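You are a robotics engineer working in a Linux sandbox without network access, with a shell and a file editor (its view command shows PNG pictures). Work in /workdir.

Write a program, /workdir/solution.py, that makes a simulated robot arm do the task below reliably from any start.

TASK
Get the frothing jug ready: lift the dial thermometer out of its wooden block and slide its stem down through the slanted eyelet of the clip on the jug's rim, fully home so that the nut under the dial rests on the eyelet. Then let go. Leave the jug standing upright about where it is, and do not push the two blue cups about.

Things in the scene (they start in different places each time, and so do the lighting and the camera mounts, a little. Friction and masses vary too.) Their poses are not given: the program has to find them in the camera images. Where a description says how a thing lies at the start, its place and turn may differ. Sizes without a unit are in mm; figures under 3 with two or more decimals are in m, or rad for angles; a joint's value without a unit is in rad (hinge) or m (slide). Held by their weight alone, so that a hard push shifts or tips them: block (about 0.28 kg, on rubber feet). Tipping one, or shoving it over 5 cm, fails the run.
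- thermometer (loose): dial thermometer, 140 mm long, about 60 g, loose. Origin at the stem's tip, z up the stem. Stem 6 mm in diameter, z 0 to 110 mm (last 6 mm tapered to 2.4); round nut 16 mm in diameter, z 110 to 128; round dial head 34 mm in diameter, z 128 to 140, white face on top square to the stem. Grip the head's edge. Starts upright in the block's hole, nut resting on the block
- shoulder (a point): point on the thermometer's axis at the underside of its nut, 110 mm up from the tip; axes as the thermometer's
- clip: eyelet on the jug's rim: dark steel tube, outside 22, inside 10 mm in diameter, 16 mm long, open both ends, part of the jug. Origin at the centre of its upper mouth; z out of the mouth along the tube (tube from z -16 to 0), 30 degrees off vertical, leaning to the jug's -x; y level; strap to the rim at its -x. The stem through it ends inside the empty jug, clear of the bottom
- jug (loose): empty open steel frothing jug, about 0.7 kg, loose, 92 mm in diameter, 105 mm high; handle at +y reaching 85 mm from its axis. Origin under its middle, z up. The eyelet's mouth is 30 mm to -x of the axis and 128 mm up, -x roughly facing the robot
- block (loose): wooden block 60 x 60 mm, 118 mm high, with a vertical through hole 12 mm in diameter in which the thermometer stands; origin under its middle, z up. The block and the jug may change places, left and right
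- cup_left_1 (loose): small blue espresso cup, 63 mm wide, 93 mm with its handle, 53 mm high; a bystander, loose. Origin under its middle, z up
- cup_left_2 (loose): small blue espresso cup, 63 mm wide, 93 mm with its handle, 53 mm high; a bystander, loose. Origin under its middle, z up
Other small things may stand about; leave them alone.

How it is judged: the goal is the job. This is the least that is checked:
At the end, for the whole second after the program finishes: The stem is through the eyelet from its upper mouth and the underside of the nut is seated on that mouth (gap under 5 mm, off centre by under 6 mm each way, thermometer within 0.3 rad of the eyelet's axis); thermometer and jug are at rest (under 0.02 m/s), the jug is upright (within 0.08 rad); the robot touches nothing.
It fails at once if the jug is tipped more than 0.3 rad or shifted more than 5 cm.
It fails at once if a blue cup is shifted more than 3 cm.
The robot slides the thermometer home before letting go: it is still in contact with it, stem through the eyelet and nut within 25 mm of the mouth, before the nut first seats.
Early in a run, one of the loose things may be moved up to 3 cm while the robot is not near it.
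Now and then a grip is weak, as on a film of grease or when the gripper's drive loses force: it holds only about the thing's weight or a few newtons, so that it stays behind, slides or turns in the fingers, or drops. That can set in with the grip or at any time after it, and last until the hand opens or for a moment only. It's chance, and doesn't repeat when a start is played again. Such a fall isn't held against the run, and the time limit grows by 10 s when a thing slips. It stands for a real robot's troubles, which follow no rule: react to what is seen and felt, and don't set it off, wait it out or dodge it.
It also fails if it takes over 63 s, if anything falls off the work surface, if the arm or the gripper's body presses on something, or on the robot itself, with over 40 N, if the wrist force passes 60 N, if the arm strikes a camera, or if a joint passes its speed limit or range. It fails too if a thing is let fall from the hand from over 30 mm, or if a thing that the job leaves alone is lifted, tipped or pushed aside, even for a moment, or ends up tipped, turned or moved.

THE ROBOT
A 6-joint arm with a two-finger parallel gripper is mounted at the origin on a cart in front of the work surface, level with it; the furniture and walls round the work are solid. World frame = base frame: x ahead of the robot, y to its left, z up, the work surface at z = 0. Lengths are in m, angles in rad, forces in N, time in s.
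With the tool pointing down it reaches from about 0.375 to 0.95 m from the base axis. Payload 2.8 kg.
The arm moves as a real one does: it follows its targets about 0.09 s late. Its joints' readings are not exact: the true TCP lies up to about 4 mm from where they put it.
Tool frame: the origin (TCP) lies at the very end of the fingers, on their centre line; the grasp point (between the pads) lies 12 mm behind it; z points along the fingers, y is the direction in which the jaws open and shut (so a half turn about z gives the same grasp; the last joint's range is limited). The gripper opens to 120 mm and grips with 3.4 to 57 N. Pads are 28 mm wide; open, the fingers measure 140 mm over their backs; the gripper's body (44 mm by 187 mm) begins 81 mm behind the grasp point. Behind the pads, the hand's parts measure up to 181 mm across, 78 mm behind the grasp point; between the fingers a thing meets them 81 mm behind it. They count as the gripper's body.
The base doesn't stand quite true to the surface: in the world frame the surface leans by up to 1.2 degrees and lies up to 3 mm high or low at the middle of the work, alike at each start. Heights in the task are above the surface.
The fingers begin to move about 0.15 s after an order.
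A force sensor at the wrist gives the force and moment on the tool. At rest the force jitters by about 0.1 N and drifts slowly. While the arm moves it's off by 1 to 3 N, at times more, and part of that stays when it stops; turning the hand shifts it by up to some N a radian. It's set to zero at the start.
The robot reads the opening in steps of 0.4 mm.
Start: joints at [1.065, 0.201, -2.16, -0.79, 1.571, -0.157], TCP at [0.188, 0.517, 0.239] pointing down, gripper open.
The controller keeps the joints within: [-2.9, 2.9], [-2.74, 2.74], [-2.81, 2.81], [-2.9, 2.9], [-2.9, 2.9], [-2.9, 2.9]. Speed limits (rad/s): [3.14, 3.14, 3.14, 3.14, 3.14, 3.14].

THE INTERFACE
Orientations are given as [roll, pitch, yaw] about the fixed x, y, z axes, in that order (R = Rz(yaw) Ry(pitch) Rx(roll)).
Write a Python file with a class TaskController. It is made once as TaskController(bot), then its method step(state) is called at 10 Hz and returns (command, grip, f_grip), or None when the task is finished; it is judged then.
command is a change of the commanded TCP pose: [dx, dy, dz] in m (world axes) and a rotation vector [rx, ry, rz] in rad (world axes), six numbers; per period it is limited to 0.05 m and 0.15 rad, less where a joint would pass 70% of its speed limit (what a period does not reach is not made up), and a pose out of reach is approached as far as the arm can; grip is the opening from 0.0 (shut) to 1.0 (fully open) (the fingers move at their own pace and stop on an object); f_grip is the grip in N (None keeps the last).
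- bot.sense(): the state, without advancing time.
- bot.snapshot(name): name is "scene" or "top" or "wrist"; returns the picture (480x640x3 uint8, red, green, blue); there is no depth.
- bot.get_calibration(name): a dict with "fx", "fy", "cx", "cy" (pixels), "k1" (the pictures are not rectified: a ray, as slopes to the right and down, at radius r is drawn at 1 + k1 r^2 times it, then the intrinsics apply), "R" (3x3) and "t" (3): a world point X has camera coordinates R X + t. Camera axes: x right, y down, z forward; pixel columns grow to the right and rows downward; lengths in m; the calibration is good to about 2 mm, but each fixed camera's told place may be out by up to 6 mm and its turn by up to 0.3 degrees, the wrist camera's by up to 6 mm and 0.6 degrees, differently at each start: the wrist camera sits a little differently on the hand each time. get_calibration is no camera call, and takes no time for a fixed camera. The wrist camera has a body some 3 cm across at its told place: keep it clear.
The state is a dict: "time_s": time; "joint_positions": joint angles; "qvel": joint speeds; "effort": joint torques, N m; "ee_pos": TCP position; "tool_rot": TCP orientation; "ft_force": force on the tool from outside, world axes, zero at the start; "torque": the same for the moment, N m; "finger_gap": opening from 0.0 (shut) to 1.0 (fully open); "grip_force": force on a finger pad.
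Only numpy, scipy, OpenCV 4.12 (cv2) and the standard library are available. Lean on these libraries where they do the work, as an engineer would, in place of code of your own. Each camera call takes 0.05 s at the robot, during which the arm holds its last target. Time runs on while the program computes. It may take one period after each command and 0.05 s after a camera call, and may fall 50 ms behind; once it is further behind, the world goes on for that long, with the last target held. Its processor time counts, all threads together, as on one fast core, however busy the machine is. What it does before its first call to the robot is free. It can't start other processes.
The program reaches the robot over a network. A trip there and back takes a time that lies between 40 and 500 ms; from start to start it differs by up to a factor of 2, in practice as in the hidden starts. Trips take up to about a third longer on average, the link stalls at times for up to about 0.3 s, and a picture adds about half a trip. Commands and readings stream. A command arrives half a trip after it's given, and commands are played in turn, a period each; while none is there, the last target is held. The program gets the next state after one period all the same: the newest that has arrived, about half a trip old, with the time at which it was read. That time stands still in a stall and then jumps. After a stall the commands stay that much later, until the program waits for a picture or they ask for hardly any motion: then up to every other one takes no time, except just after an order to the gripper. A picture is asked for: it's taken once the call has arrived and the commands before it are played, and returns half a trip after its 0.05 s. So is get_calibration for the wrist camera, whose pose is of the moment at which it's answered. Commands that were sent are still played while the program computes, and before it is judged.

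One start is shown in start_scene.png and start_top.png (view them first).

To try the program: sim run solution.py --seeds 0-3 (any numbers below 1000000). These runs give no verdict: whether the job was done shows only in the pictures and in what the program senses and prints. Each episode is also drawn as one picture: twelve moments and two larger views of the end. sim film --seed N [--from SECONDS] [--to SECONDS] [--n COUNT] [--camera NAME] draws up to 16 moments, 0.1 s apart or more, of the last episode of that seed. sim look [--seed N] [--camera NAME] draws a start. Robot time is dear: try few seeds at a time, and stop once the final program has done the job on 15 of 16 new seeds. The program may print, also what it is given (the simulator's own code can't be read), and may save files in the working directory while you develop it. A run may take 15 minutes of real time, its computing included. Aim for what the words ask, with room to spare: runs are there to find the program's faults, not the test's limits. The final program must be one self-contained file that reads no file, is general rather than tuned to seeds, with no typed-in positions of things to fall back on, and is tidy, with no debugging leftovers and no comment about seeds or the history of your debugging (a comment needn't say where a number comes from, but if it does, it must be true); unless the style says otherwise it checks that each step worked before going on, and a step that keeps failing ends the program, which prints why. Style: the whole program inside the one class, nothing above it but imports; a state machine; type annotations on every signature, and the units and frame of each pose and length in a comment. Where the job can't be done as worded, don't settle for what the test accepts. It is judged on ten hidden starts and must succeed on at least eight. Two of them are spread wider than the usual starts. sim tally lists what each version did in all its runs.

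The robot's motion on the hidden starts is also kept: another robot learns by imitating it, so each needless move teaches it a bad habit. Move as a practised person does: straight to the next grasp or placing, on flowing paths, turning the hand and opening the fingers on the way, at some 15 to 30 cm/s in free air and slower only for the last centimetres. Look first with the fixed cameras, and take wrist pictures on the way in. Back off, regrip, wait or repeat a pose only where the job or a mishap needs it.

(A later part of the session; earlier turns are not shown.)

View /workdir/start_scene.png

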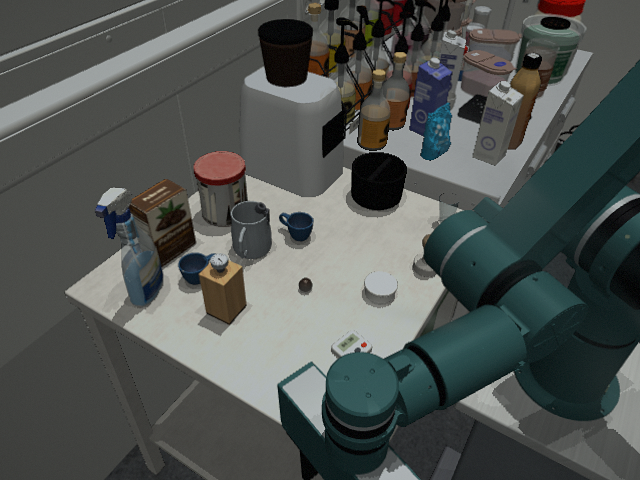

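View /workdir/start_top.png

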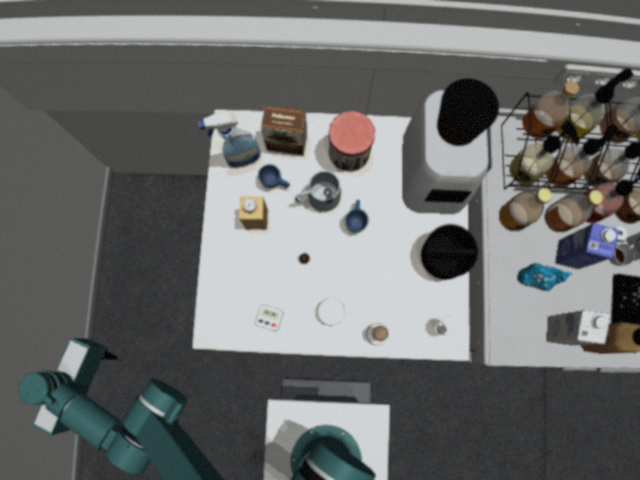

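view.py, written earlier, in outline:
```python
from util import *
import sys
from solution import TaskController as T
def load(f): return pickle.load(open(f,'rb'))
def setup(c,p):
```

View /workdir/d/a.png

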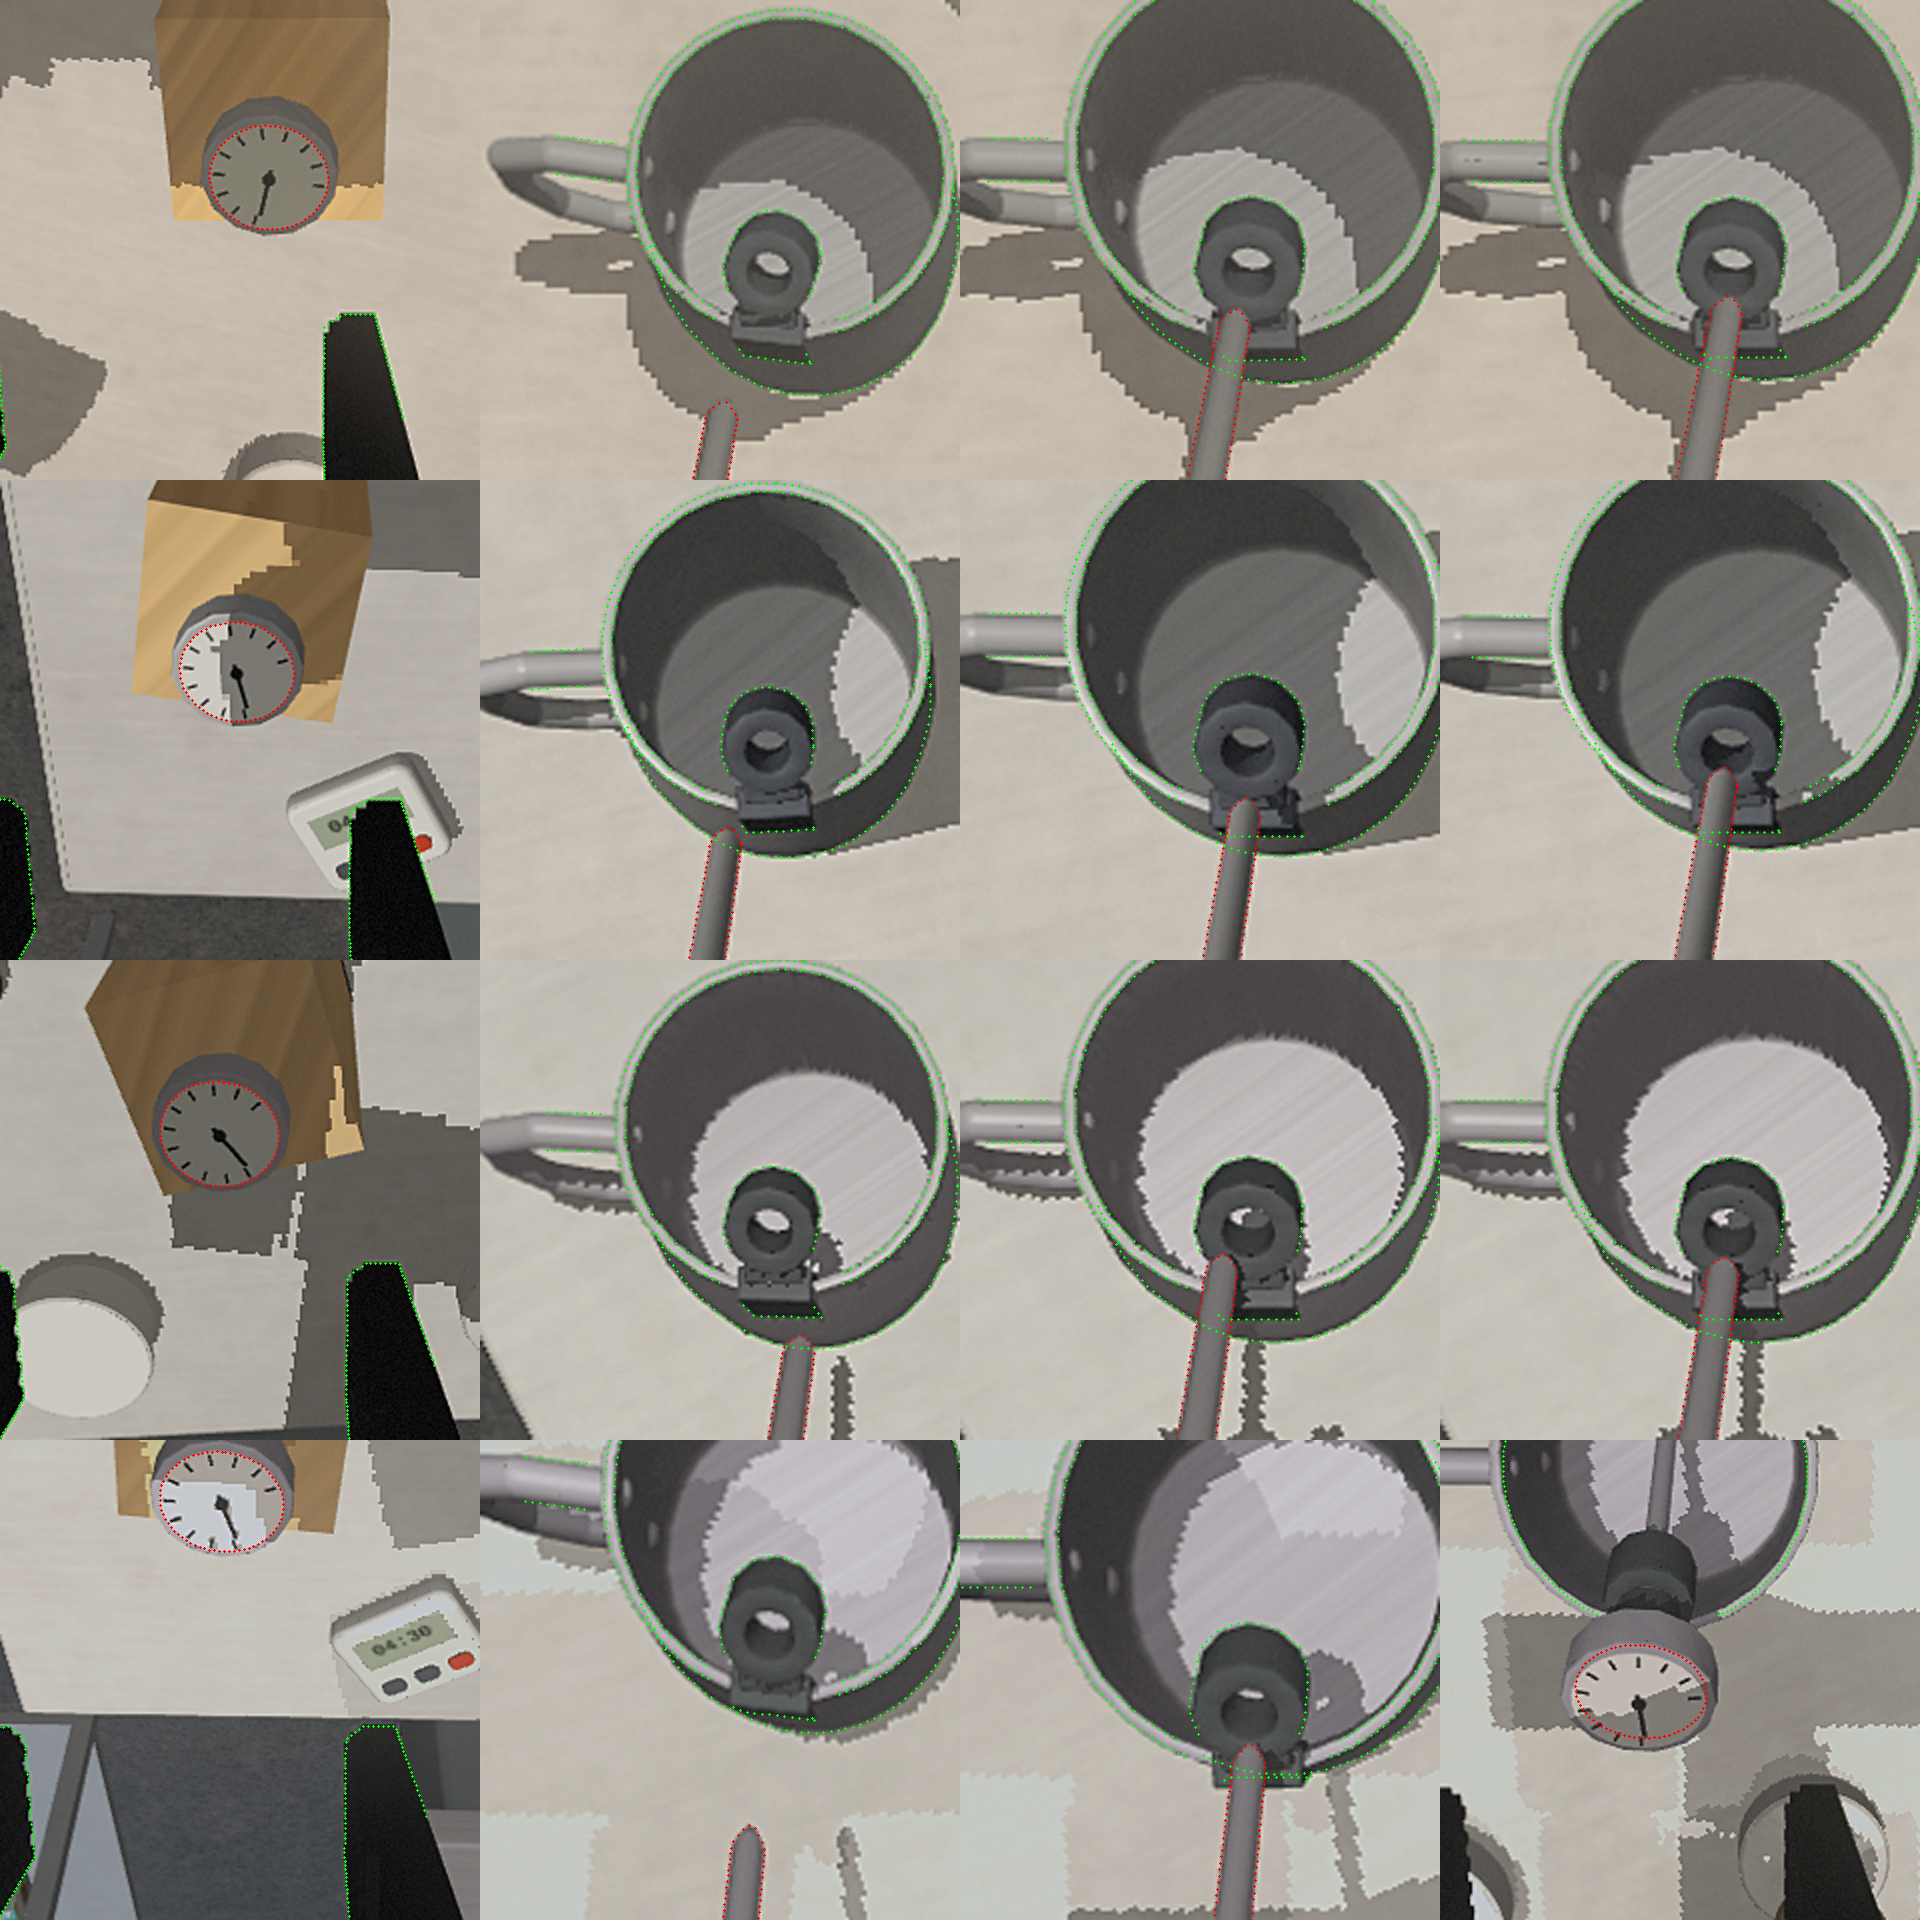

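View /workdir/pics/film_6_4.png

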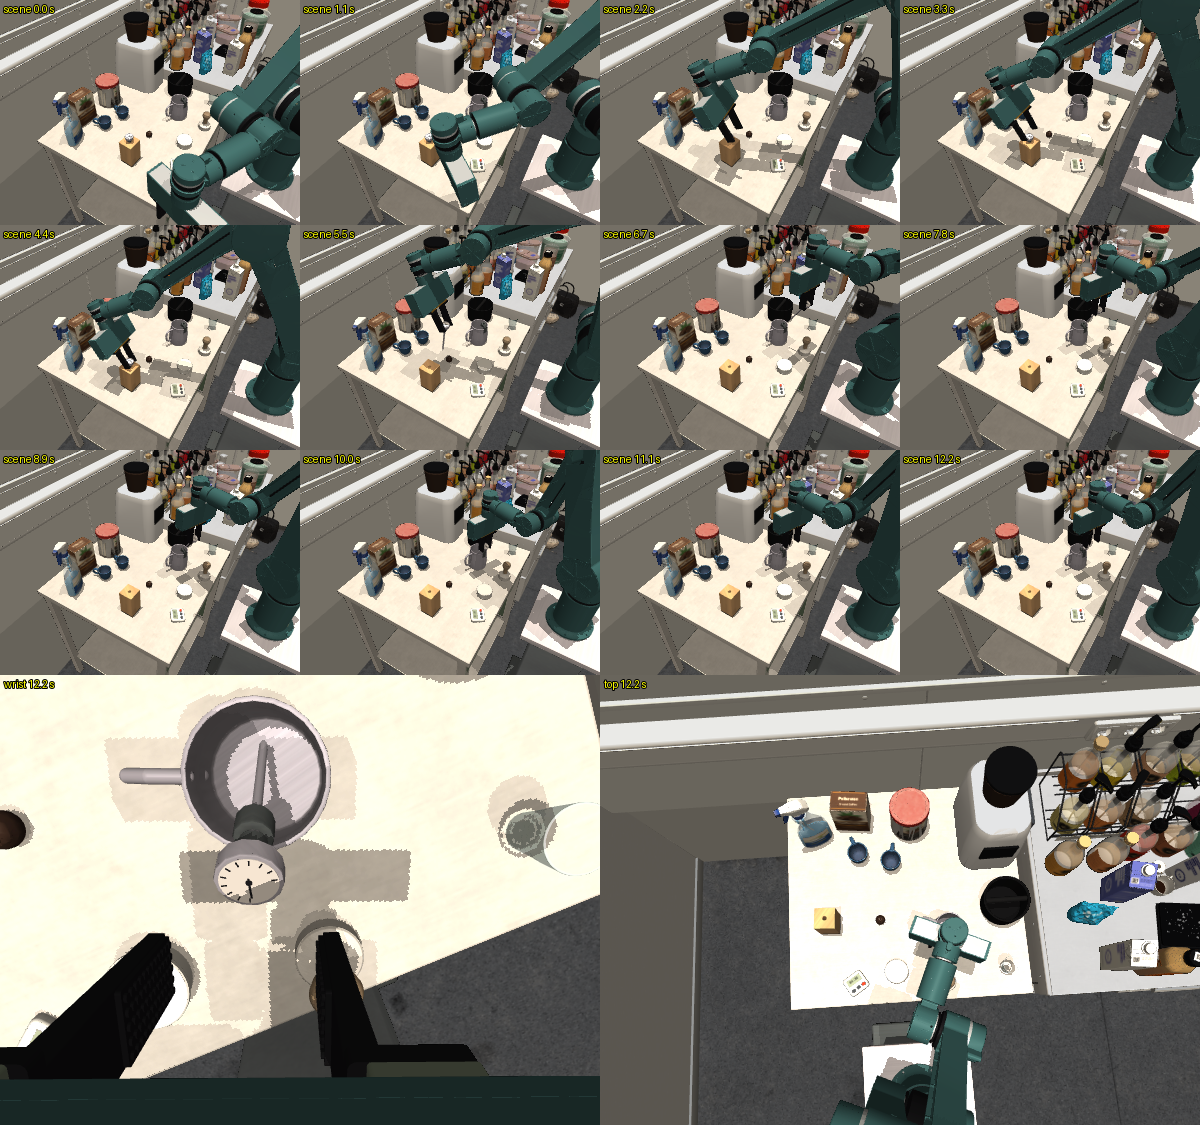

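```bash
cd /workdir; cat > j1.py <<'E'
from view import *
c=T(None)
W,H=1900,230;img=np.full((H*8,W,3),255,np.uint8);row=0
for f in sys.argv[1:]:
    G=load(f);S=G['steps'];t=np.array([r['s']['time_s'] for r in S]);Q=c._joints(np.array([r['target'] for r in S]));M=np.array([r['s']['joint_positions'] for r in S]);V=np.array([r['s']['qvel'] for r in S]);E=np.array([r['s']['effort'] for r in S])
    k=np.arange(len(S));best=min(np.arange(1,7,.02),key=lambda l:np.median(np.abs(M-np.array([np.interp(k-l,k,Q[:,j]) for j in range(6)]).T).sum(1)));print(f,best)
    if f==sys.argv[-1]:
      for i in range(30,len(S)):
        e=M[i]-np.array([np.interp(i-best,k,Q[:,j]) for j in range(6)]);vc=np.array([np.interp(i-best+.5,k,Q[:,j])-np.interp(i-best-.5,k,Q[:,j]) for j in range(6)])*10
        print('%.2f'%t[i],S[i]['phase'][:3],'e',(e[:5]*1e3).round(1),'vc',vc[:5].round(2),'v',V[i,:5].round(2),'T',E[i,:4].round(1))
    for p in G['pics'][1:]: print(p['phase'],p['s']['time_s'],p['s']['qvel'].round(3),((p['s']['ee_pos']-p['pre']['target'][:3,3])*1e3).round(1))
E
python3 j1.py runs/179921593938.pkl runs/179921593903.pkl runs/179921593919.pkl runs/179921593960.pkl
```

```text
runs/179921593938.pkl 2.6200000000000014
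sight 3.525 [-0.022  0.04   0.059  0.027 -0.014  0.01 ] [-1.3  0.8 -0. ]
align 7.5833 [ 0.007  0.019 -0.003 -0.026 -0.003  0.013] [ 0.7 -0.8  1.7]
align 8.6 [-0.019  0.003  0.012 -0.007 -0.003 -0.   ] [-1.5  1.8 -0.7]
align 9.5417 [-0.006  0.004  0.011 -0.02  -0.008 -0.005] [-0.7 -0.   0. ]
check 12.3917 [ 0.026 -0.044 -0.027  0.049 -0.007  0.014] [ 2.8 -1.5  0.4]
runs/179921593903.pkl 2.6400000000000015
sight 2.6417 [-0.016  0.016  0.022  0.014  0.001  0.018] [-0.7 -0.3 -0. ]
align 6.7083 [-0.     0.02  -0.001 -0.026  0.009 -0.004] [ 0.1 -0.7  1.5]
align 7.575 [-0.005  0.007  0.027 -0.006 -0.004  0.   ] [-1.2 -0.2 -1.4]
align 8.4917 [-0.003  0.004  0.007 -0.023 -0.005  0.004] [-0.4 -0.4 -0.2]
check 11.3667 [ 0.009 -0.04  -0.024  0.044  0.012 -0.007] [2.1 1.2 0.5]
runs/179921593919.pkl 2.5400000000000014
sight 3.3833 [-0.027  0.032  0.041  0.016 -0.012  0.011] [-0.8  0.7 -0. ]
align 7.325 [ 0.022  0.019  0.017 -0.014 -0.008  0.019] [-0.5 -2.8 -0.5]
align 8.2917 [-0.017  0.001  0.005 -0.015 -0.004 -0.006] [1.  1.7 1.4]
align 9.2417 [-0.013  0.003  0.004 -0.026 -0.005 -0.006] [-0.6  0.7  0.6]
check 12.15 [ 0.034 -0.054 -0.026  0.071 -0.006  0.02 ] [ 3.  -0.7  0.4]
runs/179921593960.pkl 2.6800000000000015
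3.38 gri e [-0.4  2.3  4.7  5.2  2.8] vc [-0.    0.21 -0.11 -0.32 -0.  ] v [-0.    0.22 -0.12 -0.32  0.  ] T [ -9.2 -22.7   8.8  -6.2]
3.48 gri e [-0.4  2.2  4.2  4.4  2.9] vc [-0.    0.14 -0.06 -0.2   0.  ] v [ 0.    0.13 -0.08 -0.22 -0.  ] T [ -9.3 -23.5   8.   -6. ]
3.58 gri e [-0.4  1.2  2.9  3.2  1.9] vc [ 0.    0.06 -0.03 -0.09  0.  ] v [-0.    0.05 -0.04 -0.1  -0.01] T [ -9.2 -23.4   8.   -5.9]
3.67 gri e [-0.4  0.2  2.   2.2  1.2] vc [ 0.    0.01 -0.   -0.01  0.  ] v [ 0.   -0.   -0.01 -0.02 -0.01] T [ -9.2 -22.1   7.5  -5.8]
3.77 gri e [-0.4 -0.1  1.8  0.5  0.8] vc [0. 0. 0. 0. 0.] v [-0.    0.   -0.   -0.01 -0.01] T [ -9.2 -22.9   6.4  -5.6]
3.88 gri e [-0.4  0.   0.9  0.5  0.4] vc [0. 0. 0. 0. 0.] v [ 0.    0.   -0.01 -0.   -0.  ] T [ -9.3 -23.2   7.1  -5.8]
3.97 ali e [-0.2 -0.1  0.8  0.4  0.9] vc [0. 0. 0. 0. 0.] v [ 0.01 -0.    0.   -0.   -0.02] T [ -9.2 -23.3   6.6  -5.9]
3.97 ali e [-0.2 -0.1  0.8  0.4  0.9] vc [0. 0. 0. 0. 0.] v [ 0.01 -0.    0.   -0.   -0.02] T [ -9.2 -23.3   6.6  -5.9]
4.17 ali e [-0.5  1.9 -0.2 -2.4  0.3] vc [ 0.   -0.05  0.02  0.07  0.  ] v [-0.  0. -0.  0.  0.] T [ -9.2 -23.4   5.4  -6. ]
4.28 ali e [ -0.3  11.1  -4.3 -15.7   0.1] vc [ 0.   -0.14  0.06  0.21  0.  ] v [-0.    0.    0.   -0.    0.01] T [ -9.3 -30.6   6.   -5.3]
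4.38 ali e [ -0.3  30.2 -13.7 -44.3  -0.1] vc [ 0.   -0.24  0.13  0.37  0.  ] v [ 0.   -0.01 -0.    0.01  0.  ] T [ -9.2 -63.2  12.9   0.9]
4.47 ali e [ -0.5  47.4 -29.7 -66.   -0.4] vc [ 0.   -0.28  0.18  0.46  0.  ] v [ 0.01 -0.18  0.03  0.29  0.03] T [ -9.1 -68.8  28.8   0.3]
4.58 ali e [ -0.5  50.7 -37.4 -78.4  -0.2] vc [ 0.   -0.27  0.21  0.48  0.  ] v [-0.01 -0.29  0.18  0.38 -0.  ] T [ -9.1 -60.5  25.7   0.7]
4.67 ali e [ -0.3  47.7 -41.3 -82.5  -0.4] vc [ 0.   -0.25  0.23  0.48  0.  ] v [-0.   -0.29  0.18  0.47 -0.01] T [ -9.1 -55.4  25.1   0.5]
4.78 ali e [ -0.4  44.1 -45.7 -83.7  -0.6] vc [ 0.   -0.23  0.26  0.49  0.  ] v [ 0.   -0.27  0.21  0.48  0.  ] T [ -9.1 -54.5  25.8   0.5]
4.88 ali e [ -0.3  41.  -49.4 -84.2  -0.5] vc [-0.   -0.22  0.27  0.48 -0.  ] v [-0.   -0.25  0.24  0.48 -0.  ] T [ -9.1 -53.8  26.2   0.5]
4.97 ali e [  2.6  42.9 -42.2 -75.6   1. ] vc [-0.06 -0.31  0.04  0.27 -0.03] v [-0.   -0.23  0.26  0.48 -0.  ] T [ -9.7 -53.9  26.5   0.4]
5.08 ali e [ 12.4  56.7  -2.8 -39.    6.5] vc [-0.14 -0.42 -0.34 -0.09 -0.08] v [-0.01 -0.24  0.21  0.39  0.  ] T [-12.  -58.9  22.   -0. ]
5.17 ali e [26.5 76.3 58.8 17.2 13. ] vc [-0.25 -0.56 -0.73 -0.46 -0.12] v [-0.08 -0.33 -0.04  0.17 -0.04] T [-12.9 -60.4   9.3  -0.6]
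5.28 ali e [ 42.   95.9 124.2  73.2  20.1] vc [-0.32 -0.65 -0.9  -0.6  -0.15] v [-0.18 -0.49 -0.43 -0.1  -0.1 ] T [-13.7 -58.9  -3.9  -6.3]
5.38 ali e [ 53.2 108.2 146.3  99.   23.6] vc [-0.36 -0.65 -0.88 -0.59 -0.15] v [-0.28 -0.59 -0.83 -0.49 -0.14] T [-13.5 -58.8   4.7  -6.7]
5.47 ali e [ 59.  109.1 144.1 100.8  24. ] vc [-0.38 -0.64 -0.83 -0.56 -0.15] v [-0.34 -0.66 -0.9  -0.59 -0.15] T [-12.  -51.4   8.   -6.5]
5.58 ali e [ 63.6 106.1 137.1  97.2  23.2] vc [-0.41 -0.63 -0.79 -0.54 -0.14] v [-0.37 -0.66 -0.86 -0.57 -0.15] T [-11.8 -46.7   8.6  -6.5]
5.67 ali e [ 68.7 103.3 130.1  93.2  21.8] vc [-0.45 -0.61 -0.75 -0.51 -0.13] v [-0.39 -0.64 -0.82 -0.55 -0.14] T [-12.  -43.9   8.6  -6.6]
5.78 ali e [ 74.4 100.6 123.5  89.4  20. ] vc [-0.49 -0.6  -0.71 -0.49 -0.11] v [-0.42 -0.63 -0.78 -0.52 -0.13] T [-12.3 -41.2   8.6  -6.6]
5.88 ali e [ 80.8  98.  117.3  86.1  17.5] vc [-0.53 -0.59 -0.67 -0.47 -0.09] v [-0.46 -0.62 -0.74 -0.5  -0.12] T [-12.6 -38.5   8.7  -6.7]
5.97 ali e [ 87.8  95.1 111.3  83.2  14.3] vc [-0.57 -0.57 -0.64 -0.46 -0.07] v [-0.5  -0.6  -0.7  -0.48 -0.1 ] T [-13.  -35.8   8.7  -6.8]
6.08 ali e [ 95.5  91.7 105.3  80.7  10.4] vc [-0.62 -0.55 -0.6  -0.44 -0.04] v [-0.54 -0.59 -0.66 -0.47 -0.07] T [-13.4 -33.    8.8  -6.9]
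6.17 ali e [103.8  87.6  99.3  78.5   5.6] vc [-0.67 -0.52 -0.56 -0.43 -0.  ] v [-0.59 -0.57 -0.63 -0.45 -0.05] T [-13.8 -30.2   8.9  -7. ]
6.28 ali e [109.   80.3  90.8  74.9   0.1] vc [-0.64 -0.44 -0.47 -0.37  0.03] v [-0.64 -0.55 -0.59 -0.43 -0.02] T [-14.1 -27.3   9.1  -7.1]
6.38 ali e [101.   64.8  74.4  65.   -5. ] vc [-0.51 -0.3  -0.33 -0.28  0.04] v [-0.67 -0.51 -0.54 -0.41 -0.  ] T [-11.5 -21.5  10.3  -7. ]
6.47 ali e [76.3 42.3 51.  48.5 -9.3] vc [-0.27 -0.15 -0.16 -0.14  0.03] v [-0.6  -0.4  -0.43 -0.34 -0.02] T [ -7.5 -16.1  11.8  -7. ]
6.58 ali e [ 44.8  20.8  28.3  30.8 -10.7] vc [-0.19 -0.1  -0.11 -0.1   0.03] v [-0.43 -0.26 -0.28 -0.23  0.01] T [ -3.  -12.2  12.8  -6.8]
7.09 ali e [ 0.  -1.1  0.9  0.6 -0.6] vc [-0.03 -0.02 -0.02 -0.02  0.  ] v [-0.    0.    0.   -0.01 -0.  ] T [-8.8 -6.7  9.2 -7. ]
7.19 ali e [-0.7 -3.8  0.6 -1.3 -0.5] vc [ 0.02  0.08 -0.01 -0.08 -0.  ] v [ 0.    0.03 -0.01 -0.1  -0.  ] T [-1.4 23.4  9.7 -7.2]
7.29 ali e [-4.  -3.5  0.6 -3.9 -0.3] vc [ 0.06  0.25 -0.02 -0.27 -0.01] v [ 0.03  0.28 -0.02 -0.26 -0.  ] T [12.8 26.7  8.8 -7.2]
7.39 ali e [-4.9 -1.2  0.4 -4.2  0.8] vc [ 0.1   0.45 -0.03 -0.47 -0.01] v [ 0.09  0.47 -0.03 -0.46 -0.01] T [11.2 24.3  9.2 -7.5]
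7.49 ali e [-5.3 -0.7  0.7 -3.4  2.1] vc [ 0.12  0.58 -0.02 -0.59 -0.01] v [ 0.12  0.59 -0.01 -0.58 -0.  ] T [10.1 20.   8.7 -7.4]
7.59 ali e [-6.3 -1.1  0.5 -0.6  3.1] vc [ 0.05  0.5  -0.04 -0.53 -0.01] v [ 0.06  0.51 -0.04 -0.52  0.01] T [ 9.1  9.   8.1 -7.4]
7.69 ali e [-6.  -0.5  0.7  1.   3.4] vc [ 0.01  0.35 -0.04 -0.39 -0.  ] v [ 0.02  0.35 -0.04 -0.39  0.01] T [ 9.9  4.4  8.  -7.2]
7.79 sea e [-5.5 -0.5  0.8  2.6  3.4] vc [ 0.    0.15 -0.02 -0.17 -0.  ] v [ 0.02  0.15 -0.02 -0.18  0.01] T [11.2  0.6  8.1 -7.1]
8.17 sea e [-1.  -0.5  0.8 -0.2  0.8] vc [ 0.    0.02 -0.   -0.02  0.  ] v [ 0.01  0.   -0.   -0.   -0.  ] T [10.6  9.9  6.5 -7.1]
8.27 sea e [ 0.1  0.2  0.1 -1.8 -0.6] vc [ 0.06  0.1   0.02 -0.07 -0.06] v [ 0.06  0.1   0.   -0.07 -0.06] T [11.3 14.  11.  -6.9]
8.37 sea e [-0.1  0.8 -3.  -1.3 -0.1] vc [ 0.08  0.16  0.03 -0.13 -0.08] v [ 0.08  0.17  0.   -0.12 -0.08] T [10.  11.2 17.6 -7.2]
8.47 sea e [-0.5  1.3 -4.6 -1.4  0.9] vc [ 0.02  0.17 -0.   -0.17 -0.02] v [ 0.03  0.17  0.01 -0.18 -0.04] T [ 8.9  8.7 20.2 -7.2]
8.57 sea e [-0.3  1.8 -3.7 -1.2  0.1] vc [ 0.    0.17 -0.01 -0.18 -0.  ] v [ 0.    0.17 -0.   -0.17 -0.01] T [ 9.8  8.  20.9 -7.2]
8.67 sea e [-0.1  2.  -2.2 -1.7 -0.1] vc [-0.    0.19 -0.01 -0.2  -0.  ] v [ 0.    0.18 -0.   -0.19  0.  ] T [ 8.3  9.8 21.  -7. ]
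8.77 sea e [ 0.3  2.4 -0.9 -2.8  0.1] vc [-0.    0.27 -0.01 -0.29 -0.  ] v [-0.    0.28  0.   -0.29 -0.  ] T [ 6.6 13.4 19.9 -7.3]
8.87 sea e [ 0.7  2.9  0.4 -4.   0.1] vc [-0.    0.42 -0.01 -0.43 -0.  ] v [-0.01  0.43  0.01 -0.43 -0.01] T [ 5.  14.8 18.  -7.3]
8.97 sea e [ 1.2  2.8  0.9 -2.8  0.1] vc [-0.01  0.5   0.   -0.5  -0.  ] v [-0.01  0.51  0.01 -0.49 -0.01] T [ 3.5 10.4 18.1 -7.4]
9.07 sea e [ 1.7  3.1  0.  -1.8 -0.1] vc [-0.01  0.51  0.02 -0.49 -0.  ] v [-0.    0.52  0.01 -0.49 -0.01] T [ 1.9  6.8 21.3 -7.3]
9.17 sea e [ 2.2  3.5 -0.2 -1.7 -0.3] vc [-0.01  0.51  0.04 -0.48 -0.  ] v [-0.    0.51  0.05 -0.48  0.  ] T [ 0.5  5.2 19.9 -7.2]
9.27 sea e [ 2.7  3.8  0.3 -1.7 -0.4] vc [-0.01  0.51  0.05 -0.45 -0.  ] v [-0.    0.51  0.06 -0.45 -0.  ] T [-0.9  3.9 19.  -7.2]
9.37 sea e [ 3.2  4.   0.7 -1.7 -0.8] vc [-0.01  0.5   0.07 -0.43 -0.  ] v [-0.    0.5   0.07 -0.43 -0.  ] T [-2.3  2.4 18.3 -7.1]
9.47 sea e [ 3.7  4.2  1.1 -1.6 -1.5] vc [-0.    0.49  0.08 -0.4  -0.  ] v [ 0.    0.49  0.09 -0.41 -0.01] T [-3.6 -0.7 17.4 -7. ]
9.57 sea e [ 4.   3.7  1.3  0.  -2.1] vc [-0.    0.33  0.07 -0.27 -0.  ] v [ 0.01  0.33  0.07 -0.28  0.01] T [-4.3 -8.5 16.2 -6.8]
9.67 sea e [ 4.2  3.7  1.2  0.3 -2.1] vc [-0.    0.19  0.04 -0.15 -0.  ] v [ 0.    0.17  0.03 -0.15  0.01] T [-8.6 -9.5 15.8 -6.8]
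9.77 rel e [ 4.9  0.7  1.2 -4.1 -0.7] vc [-0.    0.12  0.03 -0.09 -0.  ] v [-0.01  0.1   0.04 -0.15  0.03] T [-11.    0.3  15.4  -5.1]
9.87 rel e [ 4.9 -1.3  2.3 -6.4 -0.6] vc [-0.    0.04  0.01 -0.03 -0.  ] v [ 0.    0.03  0.01 -0.04 -0.  ] T [-11.    0.2  13.8  -4.3]
9.97 rel e [ 5.  -1.6  2.5 -7.2 -0.8] vc [-0.  0.  0. -0. -0.] v [ 0.  0.  0. -0. -0.] T [-11.1   2.1  14.1  -4.3]
10.07 che e [ 4.5  1.6  0.7 -3.1 -1. ] vc [0. 0. 0. 0. 0.] v [-0.    0.01 -0.04  0.02 -0.02] T [-11.   -8.5  14.1  -4.3]
10.17 che e [ 3.5  1.4  2.2 -4.8 -0.9] vc [0. 0. 0. 0. 0.] v [-0.01  0.01 -0.04  0.02  0.01] T [-9.2 -8.1 13.1 -3.1]
10.27 che e [ 2.1  5.3  3.3 -5.4 -0.6] vc [ 0.   -0.11 -0.03  0.09  0.  ] v [-0.02 -0.05  0.01  0.09  0.01] T [ -9.2 -50.9   6.6  -0.3]
10.37 che e [ 0.7  6.1  5.2  0.3 -0.6] vc [ 0.   -0.36 -0.08  0.28  0.  ] v [-0.   -0.39 -0.05  0.25 -0.01] T [ -8.8 -56.   -0.   -0.9]
10.47 che e [ 0.2 -1.1  4.5  5.3 -0.6] vc [ 0.01 -0.64 -0.11  0.53  0.  ] v [ 0.01 -0.66 -0.12  0.52  0.01] T [ -7.6 -52.1   1.5  -0.5]
10.57 che e [-0.4  4.5  5.7 -1.7 -0.6] vc [ 0.01 -0.7  -0.09  0.61  0.  ] v [ 0.01 -0.71 -0.09  0.6   0.01] T [ -5.8 -39.9   2.2  -0.4]
10.67 end e [-0.9  4.6  5.8 -6.1 -0.6] vc [ 0.   -0.48 -0.05  0.43  0.  ] v [-0.01 -0.48 -0.05  0.43 -0.01] T [ -4.6 -24.9   3.   -0.5]
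sight 2.675 [-0.018  0.029  0.038  0.031  0.002  0.02 ] [-0.5 -0.3  0.3]
align 6.9167 [ 0.002 -0.005  0.001 -0.019  0.009 -0.007] [-0.2 -0.3  0.4]
align 7.9583 [ 0.015 -0.002  0.002 -0.012 -0.012  0.003] [ 0.4 -0.9  0.6]
check 10.8417 [-0.005 -0.054 -0.024  0.075 -0.007  0.   ] [ 2.7 -1.8  0.9]
```

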